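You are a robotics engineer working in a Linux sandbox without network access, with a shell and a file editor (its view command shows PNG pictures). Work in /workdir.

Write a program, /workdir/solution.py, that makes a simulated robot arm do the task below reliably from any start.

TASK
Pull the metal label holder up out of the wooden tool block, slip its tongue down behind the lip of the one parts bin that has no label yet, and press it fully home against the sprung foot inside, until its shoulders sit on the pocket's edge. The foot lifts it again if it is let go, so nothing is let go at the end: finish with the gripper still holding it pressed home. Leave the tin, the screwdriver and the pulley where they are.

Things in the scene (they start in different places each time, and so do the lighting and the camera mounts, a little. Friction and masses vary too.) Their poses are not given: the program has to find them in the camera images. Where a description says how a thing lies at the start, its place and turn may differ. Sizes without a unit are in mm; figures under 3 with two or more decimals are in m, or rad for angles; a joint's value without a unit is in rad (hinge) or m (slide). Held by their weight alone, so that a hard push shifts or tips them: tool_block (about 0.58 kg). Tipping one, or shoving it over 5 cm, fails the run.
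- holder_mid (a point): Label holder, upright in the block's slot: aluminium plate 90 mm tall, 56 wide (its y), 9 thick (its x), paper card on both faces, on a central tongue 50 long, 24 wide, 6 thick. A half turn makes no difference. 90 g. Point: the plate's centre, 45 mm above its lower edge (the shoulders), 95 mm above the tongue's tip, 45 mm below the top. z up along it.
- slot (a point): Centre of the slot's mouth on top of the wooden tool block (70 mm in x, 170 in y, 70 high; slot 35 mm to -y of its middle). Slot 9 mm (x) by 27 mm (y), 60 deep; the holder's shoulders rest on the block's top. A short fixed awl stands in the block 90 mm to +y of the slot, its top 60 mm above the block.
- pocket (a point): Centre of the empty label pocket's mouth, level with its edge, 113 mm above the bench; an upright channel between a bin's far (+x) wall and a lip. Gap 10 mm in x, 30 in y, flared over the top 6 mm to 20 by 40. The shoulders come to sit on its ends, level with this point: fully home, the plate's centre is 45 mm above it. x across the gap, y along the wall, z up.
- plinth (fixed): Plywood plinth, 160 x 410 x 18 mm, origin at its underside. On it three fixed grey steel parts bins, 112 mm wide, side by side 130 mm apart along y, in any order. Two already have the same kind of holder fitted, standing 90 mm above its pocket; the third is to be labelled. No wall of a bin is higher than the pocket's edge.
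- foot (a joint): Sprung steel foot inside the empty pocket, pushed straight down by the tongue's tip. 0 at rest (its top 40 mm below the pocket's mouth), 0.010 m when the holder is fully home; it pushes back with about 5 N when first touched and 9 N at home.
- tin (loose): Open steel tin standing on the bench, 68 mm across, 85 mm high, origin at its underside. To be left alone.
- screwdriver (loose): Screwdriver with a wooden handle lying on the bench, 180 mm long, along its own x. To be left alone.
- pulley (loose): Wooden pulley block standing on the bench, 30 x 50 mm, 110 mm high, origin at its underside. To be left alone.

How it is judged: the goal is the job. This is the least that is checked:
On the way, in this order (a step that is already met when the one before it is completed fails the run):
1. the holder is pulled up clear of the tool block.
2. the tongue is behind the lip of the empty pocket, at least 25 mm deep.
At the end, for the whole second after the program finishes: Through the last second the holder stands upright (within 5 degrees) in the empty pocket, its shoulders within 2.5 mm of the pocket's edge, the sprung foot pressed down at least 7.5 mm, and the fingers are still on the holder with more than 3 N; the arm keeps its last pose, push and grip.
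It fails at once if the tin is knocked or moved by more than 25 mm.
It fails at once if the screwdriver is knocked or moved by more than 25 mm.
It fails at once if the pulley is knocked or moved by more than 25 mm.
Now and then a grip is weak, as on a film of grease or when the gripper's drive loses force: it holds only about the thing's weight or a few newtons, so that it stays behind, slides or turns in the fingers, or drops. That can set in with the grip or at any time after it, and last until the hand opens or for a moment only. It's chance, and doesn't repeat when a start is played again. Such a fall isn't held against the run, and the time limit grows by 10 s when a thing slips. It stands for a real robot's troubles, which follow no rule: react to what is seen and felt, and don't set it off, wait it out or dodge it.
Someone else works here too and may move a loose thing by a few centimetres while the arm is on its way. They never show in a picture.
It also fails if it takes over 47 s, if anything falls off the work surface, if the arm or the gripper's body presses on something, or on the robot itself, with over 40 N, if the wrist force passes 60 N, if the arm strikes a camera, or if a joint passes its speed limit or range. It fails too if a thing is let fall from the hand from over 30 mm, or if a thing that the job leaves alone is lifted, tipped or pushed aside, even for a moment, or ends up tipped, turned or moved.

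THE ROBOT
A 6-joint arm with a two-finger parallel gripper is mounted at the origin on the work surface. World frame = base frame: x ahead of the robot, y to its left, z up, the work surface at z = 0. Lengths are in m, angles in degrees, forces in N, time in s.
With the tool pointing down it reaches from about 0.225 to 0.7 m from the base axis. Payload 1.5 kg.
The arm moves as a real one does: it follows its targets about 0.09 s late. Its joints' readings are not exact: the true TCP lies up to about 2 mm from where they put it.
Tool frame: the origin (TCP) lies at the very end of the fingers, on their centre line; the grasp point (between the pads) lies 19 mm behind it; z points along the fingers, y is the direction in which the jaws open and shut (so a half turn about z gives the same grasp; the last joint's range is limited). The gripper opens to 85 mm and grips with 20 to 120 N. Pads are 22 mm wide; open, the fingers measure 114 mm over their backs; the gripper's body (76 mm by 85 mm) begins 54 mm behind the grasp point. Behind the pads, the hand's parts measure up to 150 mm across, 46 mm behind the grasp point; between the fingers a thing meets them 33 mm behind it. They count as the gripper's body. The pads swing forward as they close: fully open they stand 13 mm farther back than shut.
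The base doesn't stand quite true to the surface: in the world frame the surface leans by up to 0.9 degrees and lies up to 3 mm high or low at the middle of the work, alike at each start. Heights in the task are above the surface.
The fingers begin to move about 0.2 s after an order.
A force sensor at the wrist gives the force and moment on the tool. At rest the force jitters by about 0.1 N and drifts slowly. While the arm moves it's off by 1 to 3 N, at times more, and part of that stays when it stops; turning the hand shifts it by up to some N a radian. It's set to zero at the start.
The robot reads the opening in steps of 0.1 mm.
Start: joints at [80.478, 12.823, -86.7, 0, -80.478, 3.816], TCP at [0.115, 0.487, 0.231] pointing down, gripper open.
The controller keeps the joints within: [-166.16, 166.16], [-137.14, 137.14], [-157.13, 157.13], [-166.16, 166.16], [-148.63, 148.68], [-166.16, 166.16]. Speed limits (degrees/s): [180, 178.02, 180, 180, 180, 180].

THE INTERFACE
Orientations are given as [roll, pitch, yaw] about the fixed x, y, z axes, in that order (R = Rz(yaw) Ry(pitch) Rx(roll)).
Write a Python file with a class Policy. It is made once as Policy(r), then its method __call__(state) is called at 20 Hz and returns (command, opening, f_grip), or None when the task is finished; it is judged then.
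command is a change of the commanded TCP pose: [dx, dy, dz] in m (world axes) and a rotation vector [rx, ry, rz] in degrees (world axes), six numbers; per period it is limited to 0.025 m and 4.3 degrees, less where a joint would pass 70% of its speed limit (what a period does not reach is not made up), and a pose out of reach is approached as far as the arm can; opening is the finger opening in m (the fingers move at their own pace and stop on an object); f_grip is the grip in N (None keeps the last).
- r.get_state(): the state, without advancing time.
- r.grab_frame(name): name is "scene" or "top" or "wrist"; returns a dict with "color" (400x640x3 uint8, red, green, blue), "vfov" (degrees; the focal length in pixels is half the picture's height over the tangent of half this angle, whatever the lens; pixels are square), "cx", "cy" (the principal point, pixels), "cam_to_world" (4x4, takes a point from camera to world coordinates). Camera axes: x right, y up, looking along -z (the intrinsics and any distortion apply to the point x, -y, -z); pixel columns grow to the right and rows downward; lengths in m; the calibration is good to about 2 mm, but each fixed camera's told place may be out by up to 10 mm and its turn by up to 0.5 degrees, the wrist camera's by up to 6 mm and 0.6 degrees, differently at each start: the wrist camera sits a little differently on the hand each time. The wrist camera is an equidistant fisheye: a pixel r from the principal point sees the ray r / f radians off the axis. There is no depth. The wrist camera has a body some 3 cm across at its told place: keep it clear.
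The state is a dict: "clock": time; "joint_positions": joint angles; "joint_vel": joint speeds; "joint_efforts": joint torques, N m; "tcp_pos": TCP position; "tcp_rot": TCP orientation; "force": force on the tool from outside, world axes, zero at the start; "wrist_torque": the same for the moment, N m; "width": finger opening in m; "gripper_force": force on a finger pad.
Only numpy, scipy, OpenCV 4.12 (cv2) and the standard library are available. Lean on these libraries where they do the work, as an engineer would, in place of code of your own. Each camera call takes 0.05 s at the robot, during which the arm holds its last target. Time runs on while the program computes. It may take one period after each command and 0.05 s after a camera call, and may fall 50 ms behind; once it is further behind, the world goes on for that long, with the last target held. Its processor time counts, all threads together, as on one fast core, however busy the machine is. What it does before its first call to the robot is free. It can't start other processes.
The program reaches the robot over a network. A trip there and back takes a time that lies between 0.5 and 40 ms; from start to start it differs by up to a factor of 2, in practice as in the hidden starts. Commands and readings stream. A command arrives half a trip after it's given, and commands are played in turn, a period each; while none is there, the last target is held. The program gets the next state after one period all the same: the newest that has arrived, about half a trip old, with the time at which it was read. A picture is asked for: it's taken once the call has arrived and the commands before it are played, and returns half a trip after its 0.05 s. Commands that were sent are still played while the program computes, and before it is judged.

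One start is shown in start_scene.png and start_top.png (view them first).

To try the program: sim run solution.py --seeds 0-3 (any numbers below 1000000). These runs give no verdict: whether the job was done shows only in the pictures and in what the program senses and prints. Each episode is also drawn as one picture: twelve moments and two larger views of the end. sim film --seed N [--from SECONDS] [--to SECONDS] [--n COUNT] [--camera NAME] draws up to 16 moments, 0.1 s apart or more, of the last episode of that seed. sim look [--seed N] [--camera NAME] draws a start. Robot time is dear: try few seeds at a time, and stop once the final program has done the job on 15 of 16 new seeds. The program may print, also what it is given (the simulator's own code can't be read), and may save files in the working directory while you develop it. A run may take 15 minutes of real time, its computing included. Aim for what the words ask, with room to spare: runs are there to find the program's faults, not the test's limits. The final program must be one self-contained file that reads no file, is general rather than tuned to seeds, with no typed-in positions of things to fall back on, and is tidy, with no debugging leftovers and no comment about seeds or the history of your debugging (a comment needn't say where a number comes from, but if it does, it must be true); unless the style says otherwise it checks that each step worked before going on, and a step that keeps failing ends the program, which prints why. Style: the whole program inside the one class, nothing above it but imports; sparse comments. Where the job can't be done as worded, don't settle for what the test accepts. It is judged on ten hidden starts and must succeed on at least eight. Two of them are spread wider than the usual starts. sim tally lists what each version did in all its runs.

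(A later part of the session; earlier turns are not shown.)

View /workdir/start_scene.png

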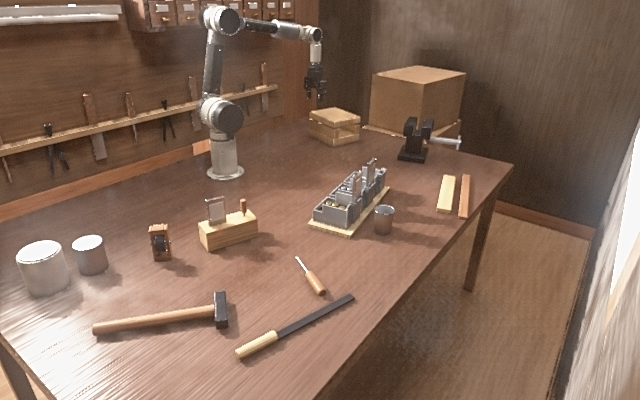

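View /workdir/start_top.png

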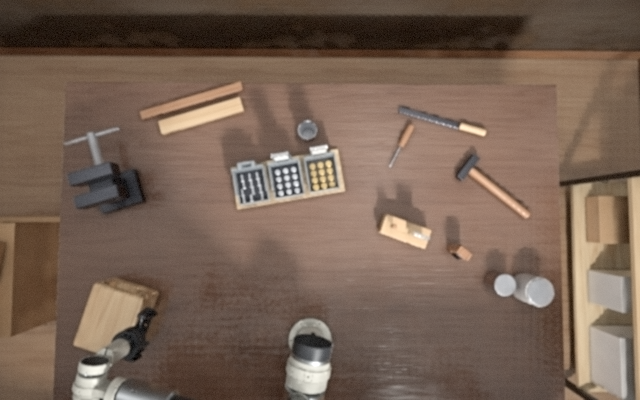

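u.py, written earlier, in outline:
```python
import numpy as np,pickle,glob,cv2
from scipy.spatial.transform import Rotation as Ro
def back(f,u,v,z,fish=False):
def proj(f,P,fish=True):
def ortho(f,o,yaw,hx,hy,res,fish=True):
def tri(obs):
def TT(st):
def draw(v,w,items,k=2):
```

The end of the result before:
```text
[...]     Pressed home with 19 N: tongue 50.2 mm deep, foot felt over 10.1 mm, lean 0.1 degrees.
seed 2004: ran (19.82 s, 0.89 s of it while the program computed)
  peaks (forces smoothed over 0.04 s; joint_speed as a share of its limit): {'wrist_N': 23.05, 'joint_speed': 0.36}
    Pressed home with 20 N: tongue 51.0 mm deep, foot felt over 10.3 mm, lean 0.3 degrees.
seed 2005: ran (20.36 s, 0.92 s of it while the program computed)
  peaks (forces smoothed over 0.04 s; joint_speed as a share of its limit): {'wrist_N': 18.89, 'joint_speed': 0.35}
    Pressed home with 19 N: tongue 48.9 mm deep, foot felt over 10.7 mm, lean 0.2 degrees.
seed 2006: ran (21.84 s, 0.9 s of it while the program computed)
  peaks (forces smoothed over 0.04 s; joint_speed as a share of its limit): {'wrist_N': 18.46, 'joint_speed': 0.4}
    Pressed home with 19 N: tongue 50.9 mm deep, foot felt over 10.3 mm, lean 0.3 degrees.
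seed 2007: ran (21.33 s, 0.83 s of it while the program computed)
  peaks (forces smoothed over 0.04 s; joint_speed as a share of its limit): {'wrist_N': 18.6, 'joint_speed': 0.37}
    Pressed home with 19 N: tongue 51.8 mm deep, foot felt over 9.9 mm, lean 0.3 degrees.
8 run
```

```bash
cd /workdir; sim run solution.py --seeds 2008-2015 | tee f2.txt | grep -v "drawn\|printed"; sim tally; python3 -c "
from u import *
import re
grid([cv2.resize(cv2.imread(p)[810:1050,140:460],None,fx=1.5,fy=1.5,interpolation=cv2.INTER_CUBIC) for p in re.findall(r'/workdir/pics/\S+png',open('f1.txt').read()+open('f2.txt').read())],4)"; sed -n '265,$p' solution.py
```

View /workdir/m.png

```text
seed 2008: ran (27.01 s, 0.97 s of it while the program computed)
  peaks (forces smoothed over 0.04 s; joint_speed as a share of its limit): {'wrist_N': 19.49, 'joint_speed': 0.34}
    Pressed home with 21 N: tongue 49.1 mm deep, foot felt over 10.5 mm, lean 0.5 degrees.
seed 2009: ran (20.46 s, 0.9 s of it while the program computed)
  peaks (forces smoothed over 0.04 s; joint_speed as a share of its limit): {'wrist_N': 20.19, 'joint_speed': 0.32}
    Pressed home with 21 N: tongue 50.0 mm deep, foot felt over 10.1 mm, lean 0.6 degrees.
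seed 2010: ran (19.96 s, 0.95 s of it while the program computed)
  peaks (forces smoothed over 0.04 s; joint_speed as a share of its limit): {'wrist_N': 18.0, 'joint_speed': 0.31}
    Pressed home with 18 N: tongue 50.1 mm deep, foot felt over 10.3 mm, lean 0.2 degrees.
seed 2011: ran (21.05 s, 1.01 s of it while the program computed)
  peaks (forces smoothed over 0.04 s; joint_speed as a share of its limit): {'wrist_N': 20.49, 'joint_speed': 0.32}
    Pressed home with 21 N: tongue 49.5 mm deep, foot felt over 10.0 mm, lean 0.2 degrees.
seed 2012: ran (20.13 s, 0.88 s of it while the program computed)
  peaks (forces smoothed over 0.04 s; joint_speed as a share of its limit): {'wrist_N': 19.35, 'joint_speed': 0.36}
    Pressed home with 19 N: tongue 50.3 mm deep, foot felt over 10.2 mm, lean 0.2 degrees.
seed 2013: ran (19.88 s, 0.89 s of it while the program computed)
  peaks (forces smoothed over 0.04 s; joint_speed as a share of its limit): {'wrist_N': 20.33, 'joint_speed': 0.38}
    Pressed home with 21 N: tongue 50.3 mm deep, foot felt over 10.5 mm, lean 0.2 degrees.
seed 2014: ran (20.23 s, 0.95 s of it while the program computed)
  peaks (forces smoothed over 0.04 s; joint_speed as a share of its limit): {'wrist_N': 20.93, 'joint_speed': 0.36}
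    Pressed home with 21 N: tongue 50.8 mm deep, foot felt over 10.8 mm, lean 0.2 degrees.
seed 2015: ran (22.9 s, 0.97 s of it while the program computed)
  peaks (forces smoothed over 0.04 s; joint_speed as a share of its limit): {'wrist_N': 19.79, 'joint_speed': 0.34}
    Pressed home with 21 N: tongue 49.9 mm deep, foot felt over 10.6 mm, lean 0.3 degrees.
8 run
version 1, probe.py: 1 runs, on seeds 0; peak wrist force 0 N, highest fall 0 mm, largest shift of a thing to be left alone 0 mm
version 2, probe.py: 1 runs, on seeds 0; peak wrist force 2 N, highest fall 0 mm, largest shift of a thing to be left alone 0 mm
version 3, probe0.py: 11 runs, on seeds 1-11; peak wrist force 0 N, highest fall 0 mm, largest shift of a thing to be left alone 0 mm
version 4, probe2.py: 6 runs, on seeds 1-6; peak wrist force 2 N, highest fall 0 mm, largest shift of a thing to be left alone 0 mm
version 5, dev.py: 2 runs, on seeds 1-2; peak wrist force 21 N, highest fall 0 mm, largest shift of a thing to be left alone 0 mm
version 6, dev.py: 8 runs, on seeds 3-10; peak wrist force 21 N, highest fall 70 mm, largest shift of a thing to be left alone 0 mm
version 7, dev.py: 8 runs, on seeds 3-4,9,11-15; peak wrist force 22 N, highest fall 0 mm, largest shift of a thing to be left alone 0 mm
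version 8, dev.py: 2 runs, on seeds 102-103; peak wrist force 30 N, highest fall 0 mm, largest shift of a thing to be left alone 0 mm
version 9, dev.py: 2 runs, on seeds 112,126; peak wrist force 21 N, highest fall 1 mm, largest shift of a thing to be left alone 0 mm
version 10, solution.py as it stands: 16 runs, on seeds 2000-2015; peak wrist force 23 N, highest fall 0 mm, largest shift of a thing to be left alone 0 mm
        for _ in range(120):
            felt = (self.state["force"] - self.zero) @ axes
            steady = steady + 1 if felt[2] > .85 * force else 0
            if felt[2] < 3:
                self.free_depth = -self.tip()[2]
            if not self.gripping():
                break
            if steady >= 8:
                return "stopped"
            if -self.tip()[2] > depth:
                return "deep"
            if depth < self.TONGUE and felt[2] < 3:
                feed = .0014
            else:
                feed = np.clip(4e-5 * (force - felt[2]), -.001, .0006)
            give = 3e-5 * (felt[:2] - np.clip(felt[:2], -2, 2))
            yield np.r_[axes @ [*give, -feed], 0, 0, 0]

    # Finding things

    def build_models(self):
        edges = self.edges
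        self.pads = np.vstack([edges([(8, 42.7, 13), (-9, 42.7, 13)], 1.5, mirror=True),
                               edges([(-11, 42.7, 15), (-11, 42.7, 32)], 1.5, mirror=True),
                               edges([(9.2, 43.2, 13), (9.2, 49, 13)], 1, mirror=True)])
        self.bin = np.vstack([edges([(-133, 52, -49), (-133, -52, -49)], 10),
                              edges([(-128.4, -50, -49), (-128.4, 50, -49)], 10, 1),
                              edges([(-15, 56.2, -20), (-92, 56.2, -20)], 10, mirror=True),
                              edges([(-92, 51.7, -20), (-15, 51.7, -20)], 10, 1, mirror=True),
                              edges([(-4.8, 36, -6), (-4.8, 54, -6)], 4, mirror=True),
                              edges([(-10.2, 52, -6), (-10.2, 36, -6)], 4, 1, mirror=True)])
        self.row = np.vstack([self.shifted(self.bin, y) for y in self.PLACES])
        self.mouth = np.vstack([edges([(11.7, -28, 0), (11.7, 28, 0)], 2.5),
                                edges([(-11.7, 28, 0), (-11.7, -28, 0)], 2.5, 1),
                                edges([(9, 30.2, 0), (-3, 30.2, 0)], 1.5, mirror=True),
                                edges([(-8, 19.7, 0), (8, 19.7, 0)], 1.5, 1, mirror=True)])
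        self.block = self.shifted(self.rectangle(35, 85, 0, 5, 1), .035)
        self.ridge = np.vstack([edges([(x, -25, 90), (x, 25, 90)], 2.5) for x in (4.6, -4.6)])
        self.top = np.vstack([self.ridge, edges([(4.5, 27.7, 90), (-4.5, 27.7, 90)], 1, mirror=True)])
        self.card = edges([(5.2, -23, 14), (5.2, 23, 14), (5.2, 23, 76), (5.2, -23, 76), (5.2, -23, 14)], 4)
        self.plate = np.vstack([self.ridge, self.card, edges([(6, 28, 2), (6, 28, 38)], 5, mirror=True)])
        self.holder = np.vstack([self.plate, edges([(4.5, 14, 0), (4.5, 24, 0)], 2.5, mirror=True),
                                 edges([(3, 12, -8), (3, 12, -50), (3, -12, -50), (3, -12, -8)], 3.5)])
        self.slotted = np.vstack([self.plate, edges([(0, -50, 0), (35, -50, 0), (35, 120, 0), (10, 120, 0)], 5)])

    def survey(self):
        """Rough poses of the plinth and the tool block on the bench, from the top camera."""
        view = dict(self.r.grab_frame("top"), fisheye=False)
        grid = np.moveaxis(np.mgrid[.1:.9:.004, -.7:.7:.004, 0:1][..., 0], 0, -1)
        reachable = (np.linalg.norm(grid, axis=2) < .76) & (grid[..., 0] > .2)
        grey = np.log(self.pixels(view["color"], self.project(view, grid + [0, 0, .05])).mean(2) + 10)
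        busy = np.minimum(cv2.morphologyEx(grey, cv2.MORPH_GRADIENT, np.ones((3, 3))) / .4, 1)
        plinth = self.best_patch(busy, grid, reachable, .092, .212, "plinth")
        local = abs(self.apply(np.linalg.inv(plinth), grid))
        free = reachable & ((local[..., 0] > .1) | (local[..., 1] > .22))
        wood = self.pixels(view["color"], self.project(view, grid + [0, 0, .07])) @ [1, .5, -.5]
        return plinth, self.best_patch(np.log(np.maximum(wood, 10)), grid, free, .035, .085, "tool block")

    def best_patch(self, feature, grid, allowed, hx, hy, name):
        cell, border = grid[1, 0, 0] - grid[0, 0, 0], .018
        n = int((np.hypot(hx, hy) + border) / cell) + 1
        a, b = np.mgrid[-n:n + 1, -n:n + 1] * cell
        best, best_score = None, .12
        for yaw in np.radians(np.arange(-75, 76, 3)):
            u = abs(a * np.cos(yaw) + b * np.sin(yaw)) - hx
            v = abs(b * np.cos(yaw) - a * np.sin(yaw)) - hy
            core, wide, long = (np.clip(.5 - (u - du) / cell, 0, 1) * np.clip(.5 - (v - dv) / cell, 0, 1)
                                for du, dv in ((0, 0), (border, 0), (0, border)))
            kernel = core / core.sum() - sum(rim / rim.sum() for rim in (wide - core, long - core)) / 2
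            score = allowed * cv2.filter2D(feature.astype(np.float32), -1, kernel.astype(np.float32))
            if score.max() > best_score:
                best, best_score = self.pose(grid.reshape(-1, 3)[score.argmax()], (0, 0, yaw)), score.max()
        if best is None:
            raise self.Failure(f"the top camera does not show the {name}")
        return best

    def calibrate(self):
        """Finds how the wrist camera sits on the hand from the outline of the open pads."""
        frame = self.r.grab_frame("wrist")
        self.told_mount = np.linalg.inv(self.hand()) @ frame["cam_to_world"]
        view = dict(frame, fisheye=True, cam_to_world=self.told_mount)
        pads = self.search(view, self.pads, [np.eye(4)], (.009, .009, .007), .001, 2)
        pads = self.refine(view, self.pads, pads, [.004] * 3 + [.003, .003, .006])
        self.mount = np.linalg.inv(pads) @ self.told_mount
        return self.support(view, self.pads, pads) > .75

    def look(self):
        frame = self.r.grab_frame("wrist")
        hand = frame["cam_to_world"] @ np.linalg.inv(self.told_mount)
        return dict(frame, fisheye=True, hand=hand, cam_to_world=hand @ self.mount)

    def turned(self, T, span, step, axis=2):
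        return [T @ self.pose(rotvec=np.radians(a) * np.eye(3)[axis]) for a in np.arange(-span, span + step / 2, step)]

    def level(self, T):
        return self.pose(T[:3, 3], (0, 0, np.arctan2(T[1, 0], T[0, 0])))

    def fit_row(self, view, plinth):
        """The middle pocket's pose, and the place along the row of the bin with no label."""
        starts = [T @ self.pose((.066, 0, .113)) for T in self.turned(plinth, 10, 2)]
        row = self.search(view, self.row[::2], starts, (.045, .045, 0), .0025, 2)
        row = self.search(view, self.row, self.turned(row, 1.5, .75), (.008, .003, .005), .0015, 1.2)
        row = self.refine(view, self.row, row, [.005] * 5 + [.03])
        labels = []
        for place in self.PLACES:
            label = self.search(view, self.top, [row @ self.pose((0, place, 0))], (.003, .003, .002), .001, 1.2)
            labels.append((self.support(view, self.top, label), place))
        (least, place), (second, _), _ = sorted(labels)
        if self.support(view, self.row, row) < .65 or second - least < .2:
            return None, None
        return row, place

    def fit_pocket(self, view, guess):
        model = np.vstack([self.mouth, self.bin])
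        pocket = self.search(view, model, self.turned(guess, 2, 1), (.012, .009, .003), .0015, 1.2)
        model = np.vstack([self.mouth, self.shifted(self.row, -self.place)])
        pocket = self.refine(view, model, pocket, [.005] * 5 + [.03])
        return pocket if self.support(view, self.mouth, pocket) > .6 else None

    def fit_block(self, view, guess):
        model = np.vstack([self.block, self.top])
        slot = self.search(view, model[::2], self.turned(guess, 21, 3), (.066, .066, 0), .003, 2.5)
        slot = self.search(view, model, self.turned(slot, 2, 1), (.005, .007, .002), .001, 1.2)
        slot = self.refine(view, model, slot, [.005, .005, .001, .004, .004, .05])
        return slot if min(self.support(view, part, slot) for part in (self.block, self.top)) > .6 else None

    def fit_standing(self, view):
        """The pose to grip a holder by that stands, perhaps leaning, on the sprung foot."""
        pivot = self.pocket @ self.pose((0, 0, -.023))
        starts = [T @ self.pose((0, 0, .033)) for rolled in self.turned(pivot, 10, 2, axis=0)
                  for T in self.turned(rolled, 8, 2, axis=1)]
        holder = self.search(view, self.plate, starts, (.002, .002, .002), .001, 1.5)
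        holder = self.refine(view, self.plate, holder, [.001] * 3 + [.02, .02, .05])
        if self.support(view, self.plate, holder) < .45:
            return None
        local = np.linalg.inv(self.pocket) @ holder
        turn = Rotation.from_matrix(local[:3, :3]).as_rotvec()
        return self.pocket @ self.pose(local[:3, 3] * [1, 0, 1], turn * [0, 1, 1])

    def fit_between_fingers(self, view, guess, model):
        holder = self.search(view, model, [guess], (.005, .005, 0), .0007, 1.2)
        holder = self.refine(view, model, holder, [.003, .003, .0001, .002, .003, .01])
        if self.support(view, self.top, holder) > .6 and self.support(view, model, holder) > .5:
            return np.linalg.inv(view["hand"]) @ holder

    def fit_held(self, view, model, swings):
        """The holder can slide along the pads and, when its tongue is free, swing between them."""
        view["cam_to_world"] = self.mount
        pivot = self.pose((0, 0, .07))
        sigma = [.0001, .0003, .004, .003, .015 if swings else .001, .01]
        for swing, slide in ((3, .005), (15, .04)):
            starts = self.turned(self.held @ pivot, swing if swings else 0, 1, axis=1)
            held = self.search(view, model, [T @ np.linalg.inv(pivot) for T in starts], (0, 0, slide), .0006, 1.2)
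            held = self.refine(view, model, held, sigma, pivot)
            if self.support(view, self.ridge, held) > .75 and self.support(view, model, held) > .6:
                return held

    # Edge models and fitting

    @staticmethod
    def pose(xyz=(0, 0, 0), rotvec=(0, 0, 0)):
        T = np.eye(4)
        T[:3, :3] = cv2.Rodrigues(np.array(rotvec, float))[0]
        T[:3, 3] = xyz
        return T

    @staticmethod
    def apply(T, points):
        return points @ T[:3, :3].T + T[:3, 3]

    @staticmethod
    def project(view, points):
        T = view["cam_to_world"]
        c = (points - T[:3, 3]) @ (T[:3, :3] * [1, -1, -1])
        if view["fisheye"]:
            r = np.hypot(c[..., 0], c[..., 1]) + 1e-12
            scale = np.arctan2(r, c[..., 2]) / r
        else:
            scale = 1 / c[..., 2]
        focal = len(view["color"]) / 2 / np.tan(np.radians(view["vfov"] / 2))
        return c[..., :2] * (focal * scale)[..., None] + [view["cx"], view["cy"]]

    @staticmethod
    def pixels(image, uv):
        flat = uv.reshape(-1, uv.shape[-2], 2).astype(np.float32)
        values = cv2.remap(image, flat, None, cv2.INTER_LINEAR, borderMode=cv2.BORDER_REPLICATE)
        return values.reshape(uv.shape[:-1] + image.shape[2:])

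    @staticmethod
    def edges(corners, step, bright=0, mirror=False):
        """Rows of (point, tangent, polarity); polarity 1 means brighter on the left, seen from above."""
        rows = []
        corners = np.array(corners, float) / 1000
        for line in [corners, corners[::-1] * [1, -1, 1]][:1 + mirror]:
            for a, b in zip(line, line[1:]):
                length = np.linalg.norm(b - a)
                n = max(1, round(1000 * length / step))
                rows += [[*(a + (b - a) * (i + .5) / n), *((b - a) / length), bright] for i in range(n)]
        return np.array(rows)

    @staticmethod
    def shifted(model, y):
        return model + [0, y, 0, 0, 0, 0, 0]

    def rectangle(self, hx, hy, z, step, bright=0):
        return self.edges([(hx, -hy, z), (hx, hy, z), (-hx, hy, z), (-hx, -hy, z), (hx, -hy, z)], step, bright)

    def outline(self, view, model, T):
        uv = self.project(view, self.apply(T, model[:, :3]))
        along = self.project(view, self.apply(T, model[:, :3] + 1e-4 * model[:, 3:6])) - uv
        return uv, along[:, ::-1] * [1, -1] / np.linalg.norm(along, axis=1, keepdims=True)

    def contrast(self, view, uv, normal, polarity, blur):
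        if blur not in view:
            view[blur] = np.log(cv2.GaussianBlur(view["color"].astype(np.float32), (0, 0), blur) + 25)
        step = self.pixels(view[blur], uv + blur * normal) - self.pixels(view[blur], uv - blur * normal)
        light = (step[..., 0] + step[..., 1] + step[..., 2]) / 3
        size = np.hypot(light, 1.5 * (step[..., 0] - step[..., 2]))
        return size * (light * polarity >= 0)

    def support(self, view, model, T):
        """The share of the model's edge points that lie on an edge in the picture."""
        uv, normal = self.outline(view, model, T)
        offsets = np.linspace(-1, 1, 5)[:, None, None]
        return np.mean(self.contrast(view, uv + offsets * normal, normal, model[:, 6], .8).max(0) > .07)

    def search(self, view, model, starts, spans, step, blur):
        """The best of the starting poses, each shifted over a grid along its own axes."""
        axes = [np.arange(-round(s / step), round(s / step) + 1) * step for s in spans]
        shifts = np.stack(np.meshgrid(*axes), -1).reshape(-1, 3)
        best, best_score = None, -1
        for T in starts:
            normal = self.outline(view, model, T)[1]
            uv = self.project(view, self.apply(T, model[:, :3]) + (shifts @ T[:3, :3].T)[:, None])
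            c = self.contrast(view, uv, normal, model[:, 6], blur) ** 2
            score = (c / (c + .1 ** 2)).mean(1)
            if score.max() > best_score:
                best, best_score = T @ self.pose(shifts[score.argmax()]), score.max()
        return best

    def refine(self, view, model, T, sigma, pivot=np.eye(4)):
        """Least-squares fit to the nearest edges; sigma is the prior's spread on each of the six freedoms."""
        def moved(x):
            return T @ pivot @ self.pose(*(x * sigma).reshape(2, 3)) @ np.linalg.inv(pivot)

        def residuals(x, uv, normal, weight):
            miss = self.project(view, self.apply(moved(x), model[:, :3])) - uv
            return np.r_[weight * (miss * normal).sum(1), np.tile(x / 4, 16)]  # split to escape the robust loss

        x = np.zeros(6)
        for reach in (4, 2, 2):
            matches = self.match(view, model, moved(x), reach)
            x = least_squares(residuals, x, args=matches, loss="cauchy", f_scale=reach / 4, max_nfev=8).x
        return moved(x)

    def match(self, view, model, T, reach):
        uv, normal = self.outline(view, model, T)
        offsets = np.arange(-reach, reach + .1, .25)[:, None]
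        c = self.contrast(view, uv + offsets[..., None] * normal, normal, model[:, 6], .8)
        peak = offsets[(c * np.exp(-.5 * (offsets / reach) ** 2)).argmax(0), 0]
        near = c ** 4 * (abs(offsets - peak) <= 1) + 1e-12
        offset = (near * offsets).sum(0) / near.sum(0)
        return uv + offset[:, None] * normal, normal, np.clip((c.max(0) - .03) / .08, 0, 1)
```

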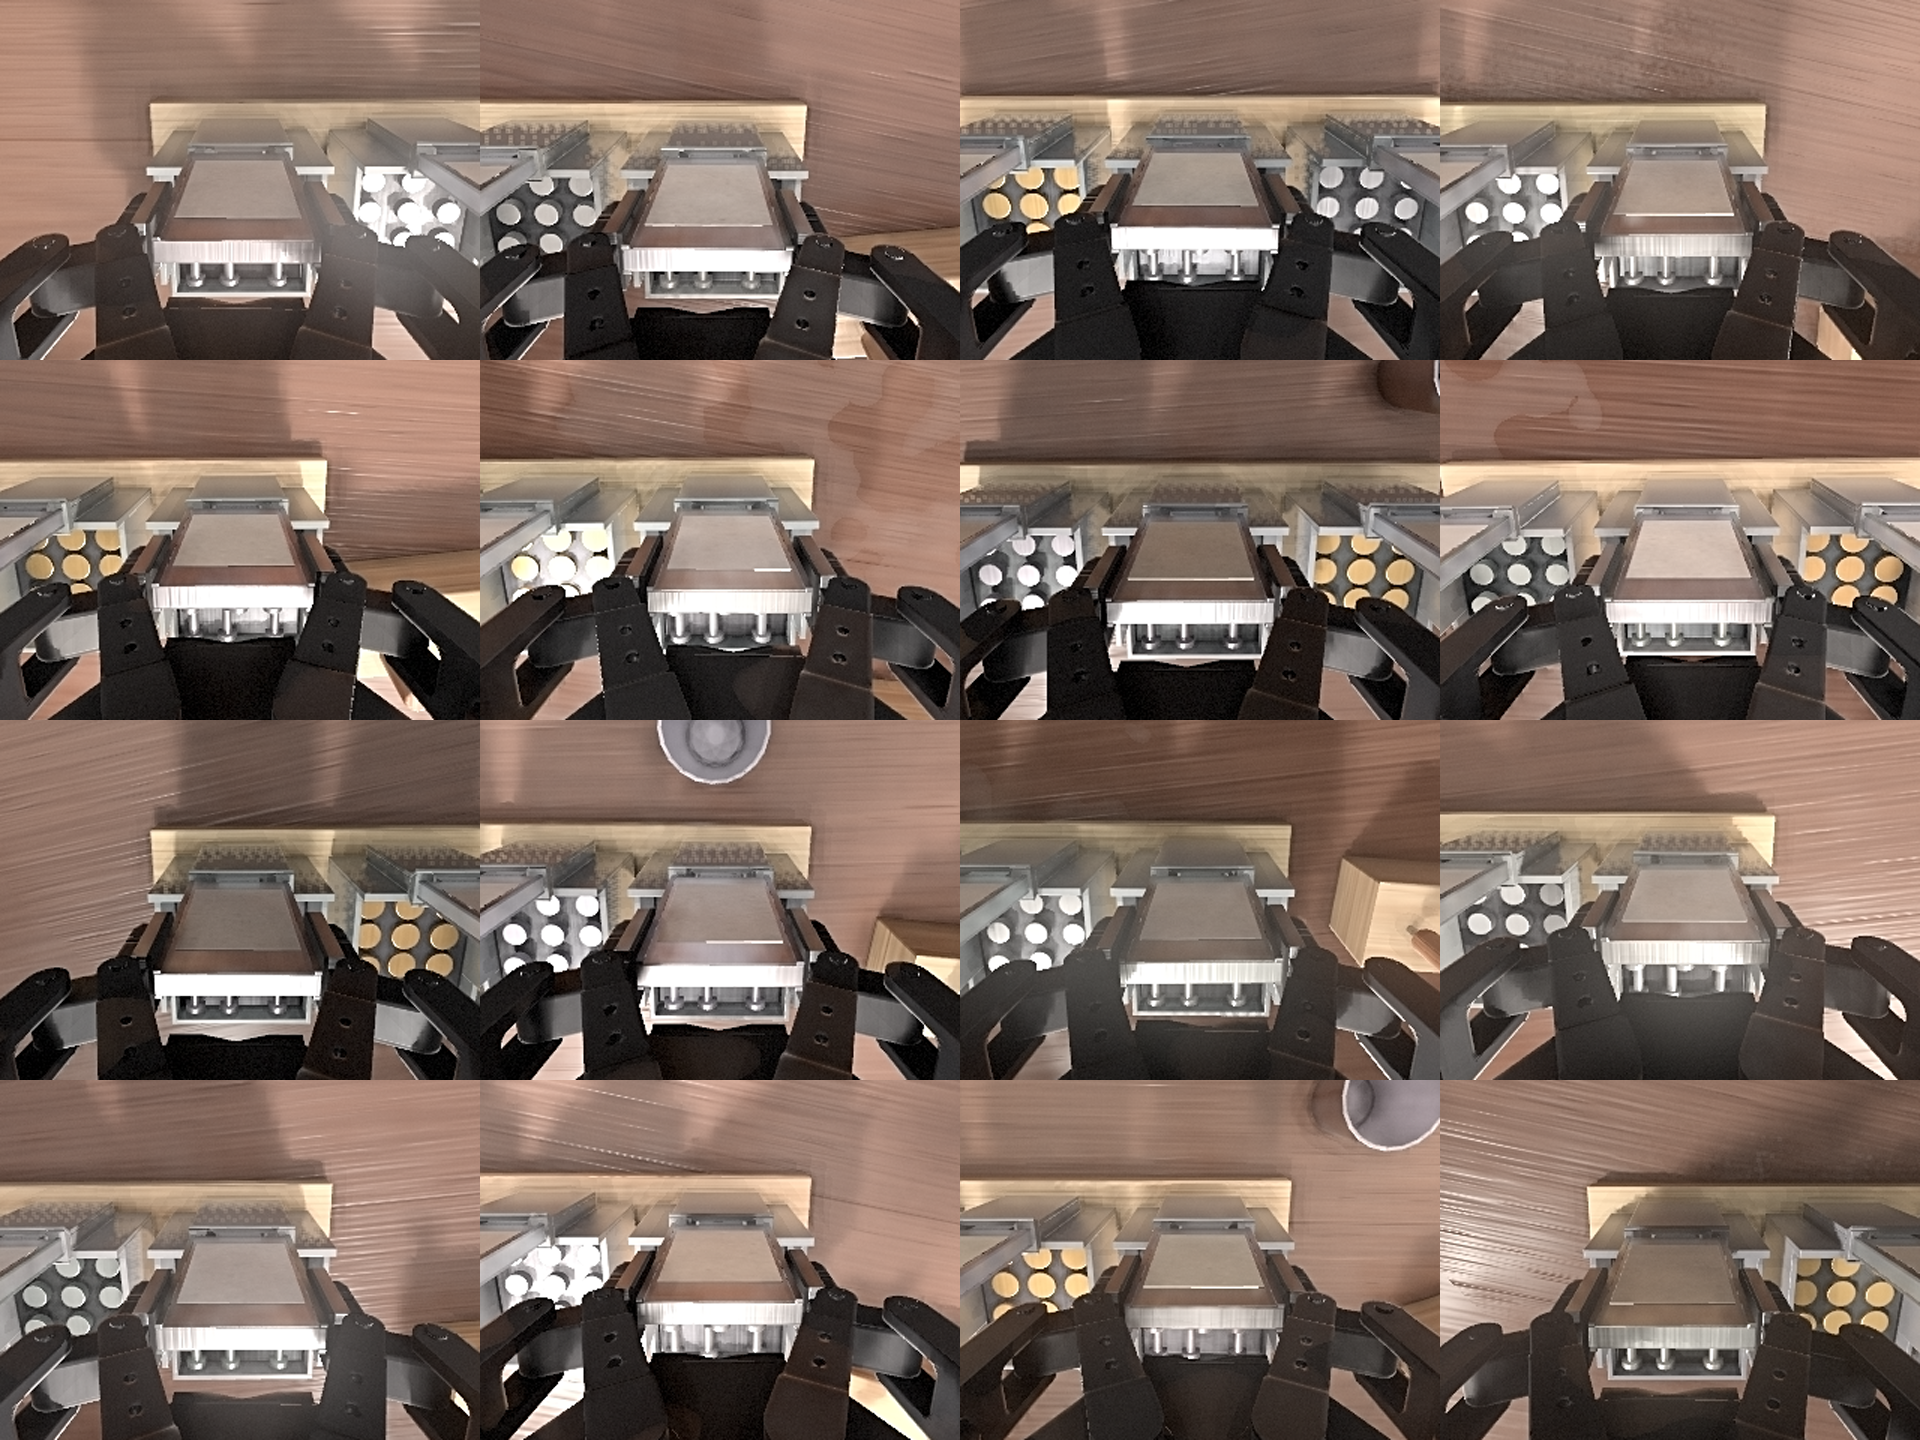

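```bash
cd /workdir; p=$(sim film --seed 2008 --from 6 --to 21 --n 16 --camera wrist | grep -o '/workdir/\S*png'); cp $p m.png; cp pics/film_6_3.png m2.png
```

View /workdir/m.png

View /workdir/m2.png

```text
cp: cannot stat 'pics/film_6_3.png': No such file or directory
```

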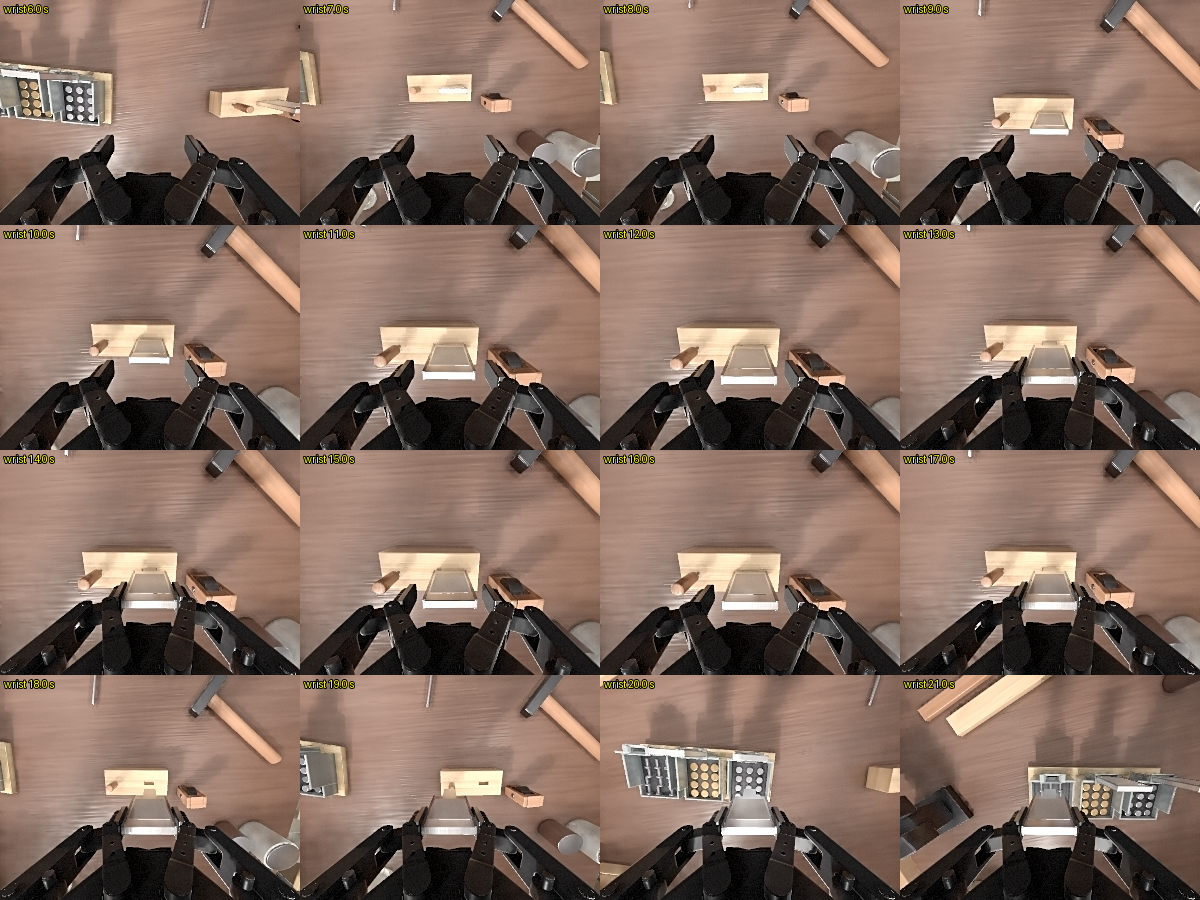

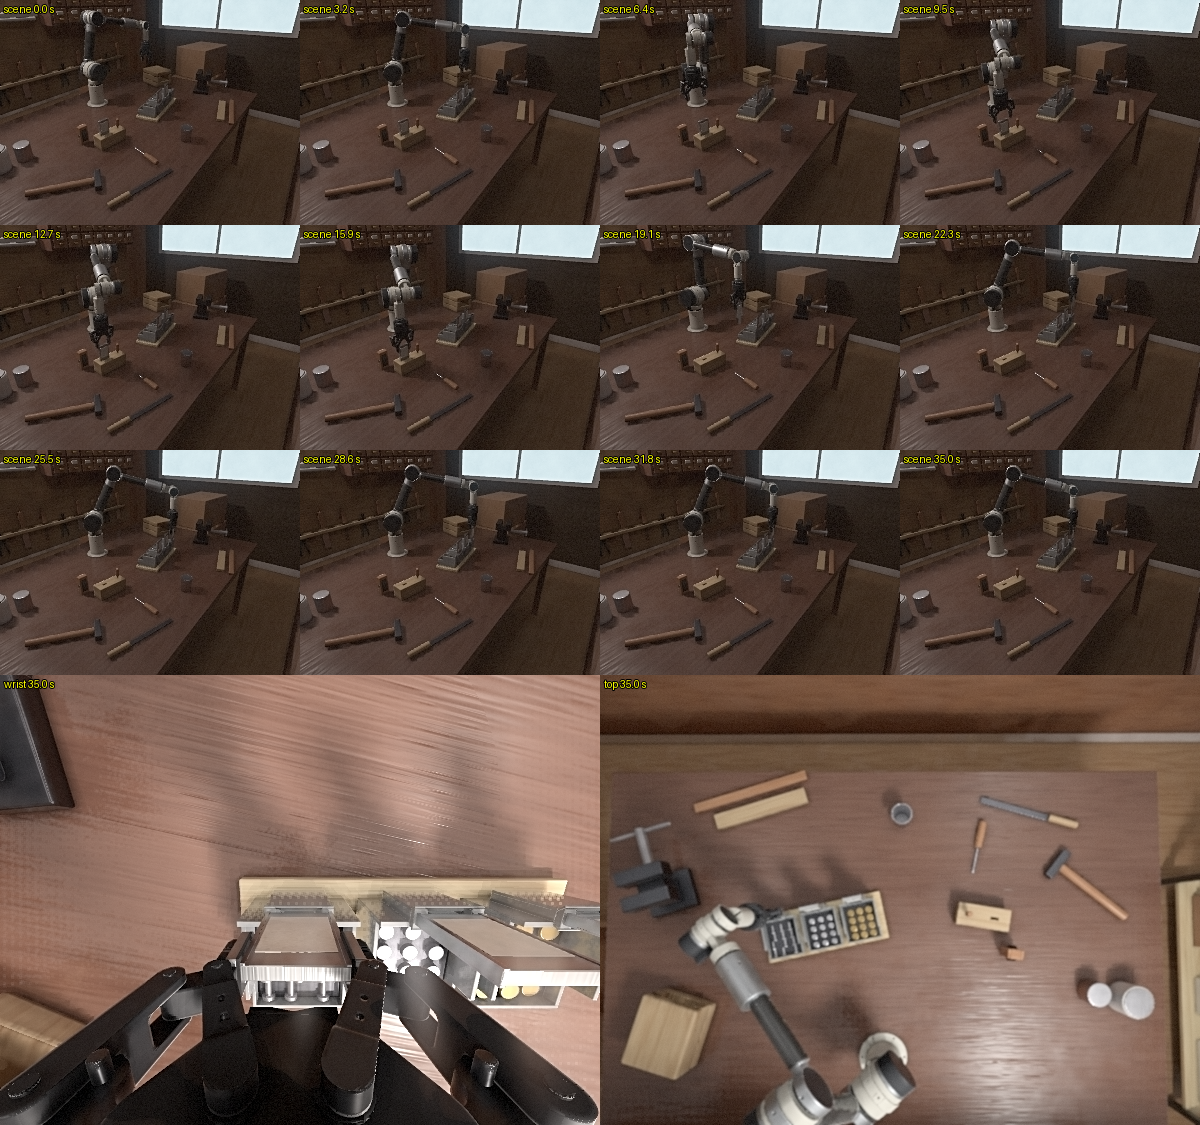

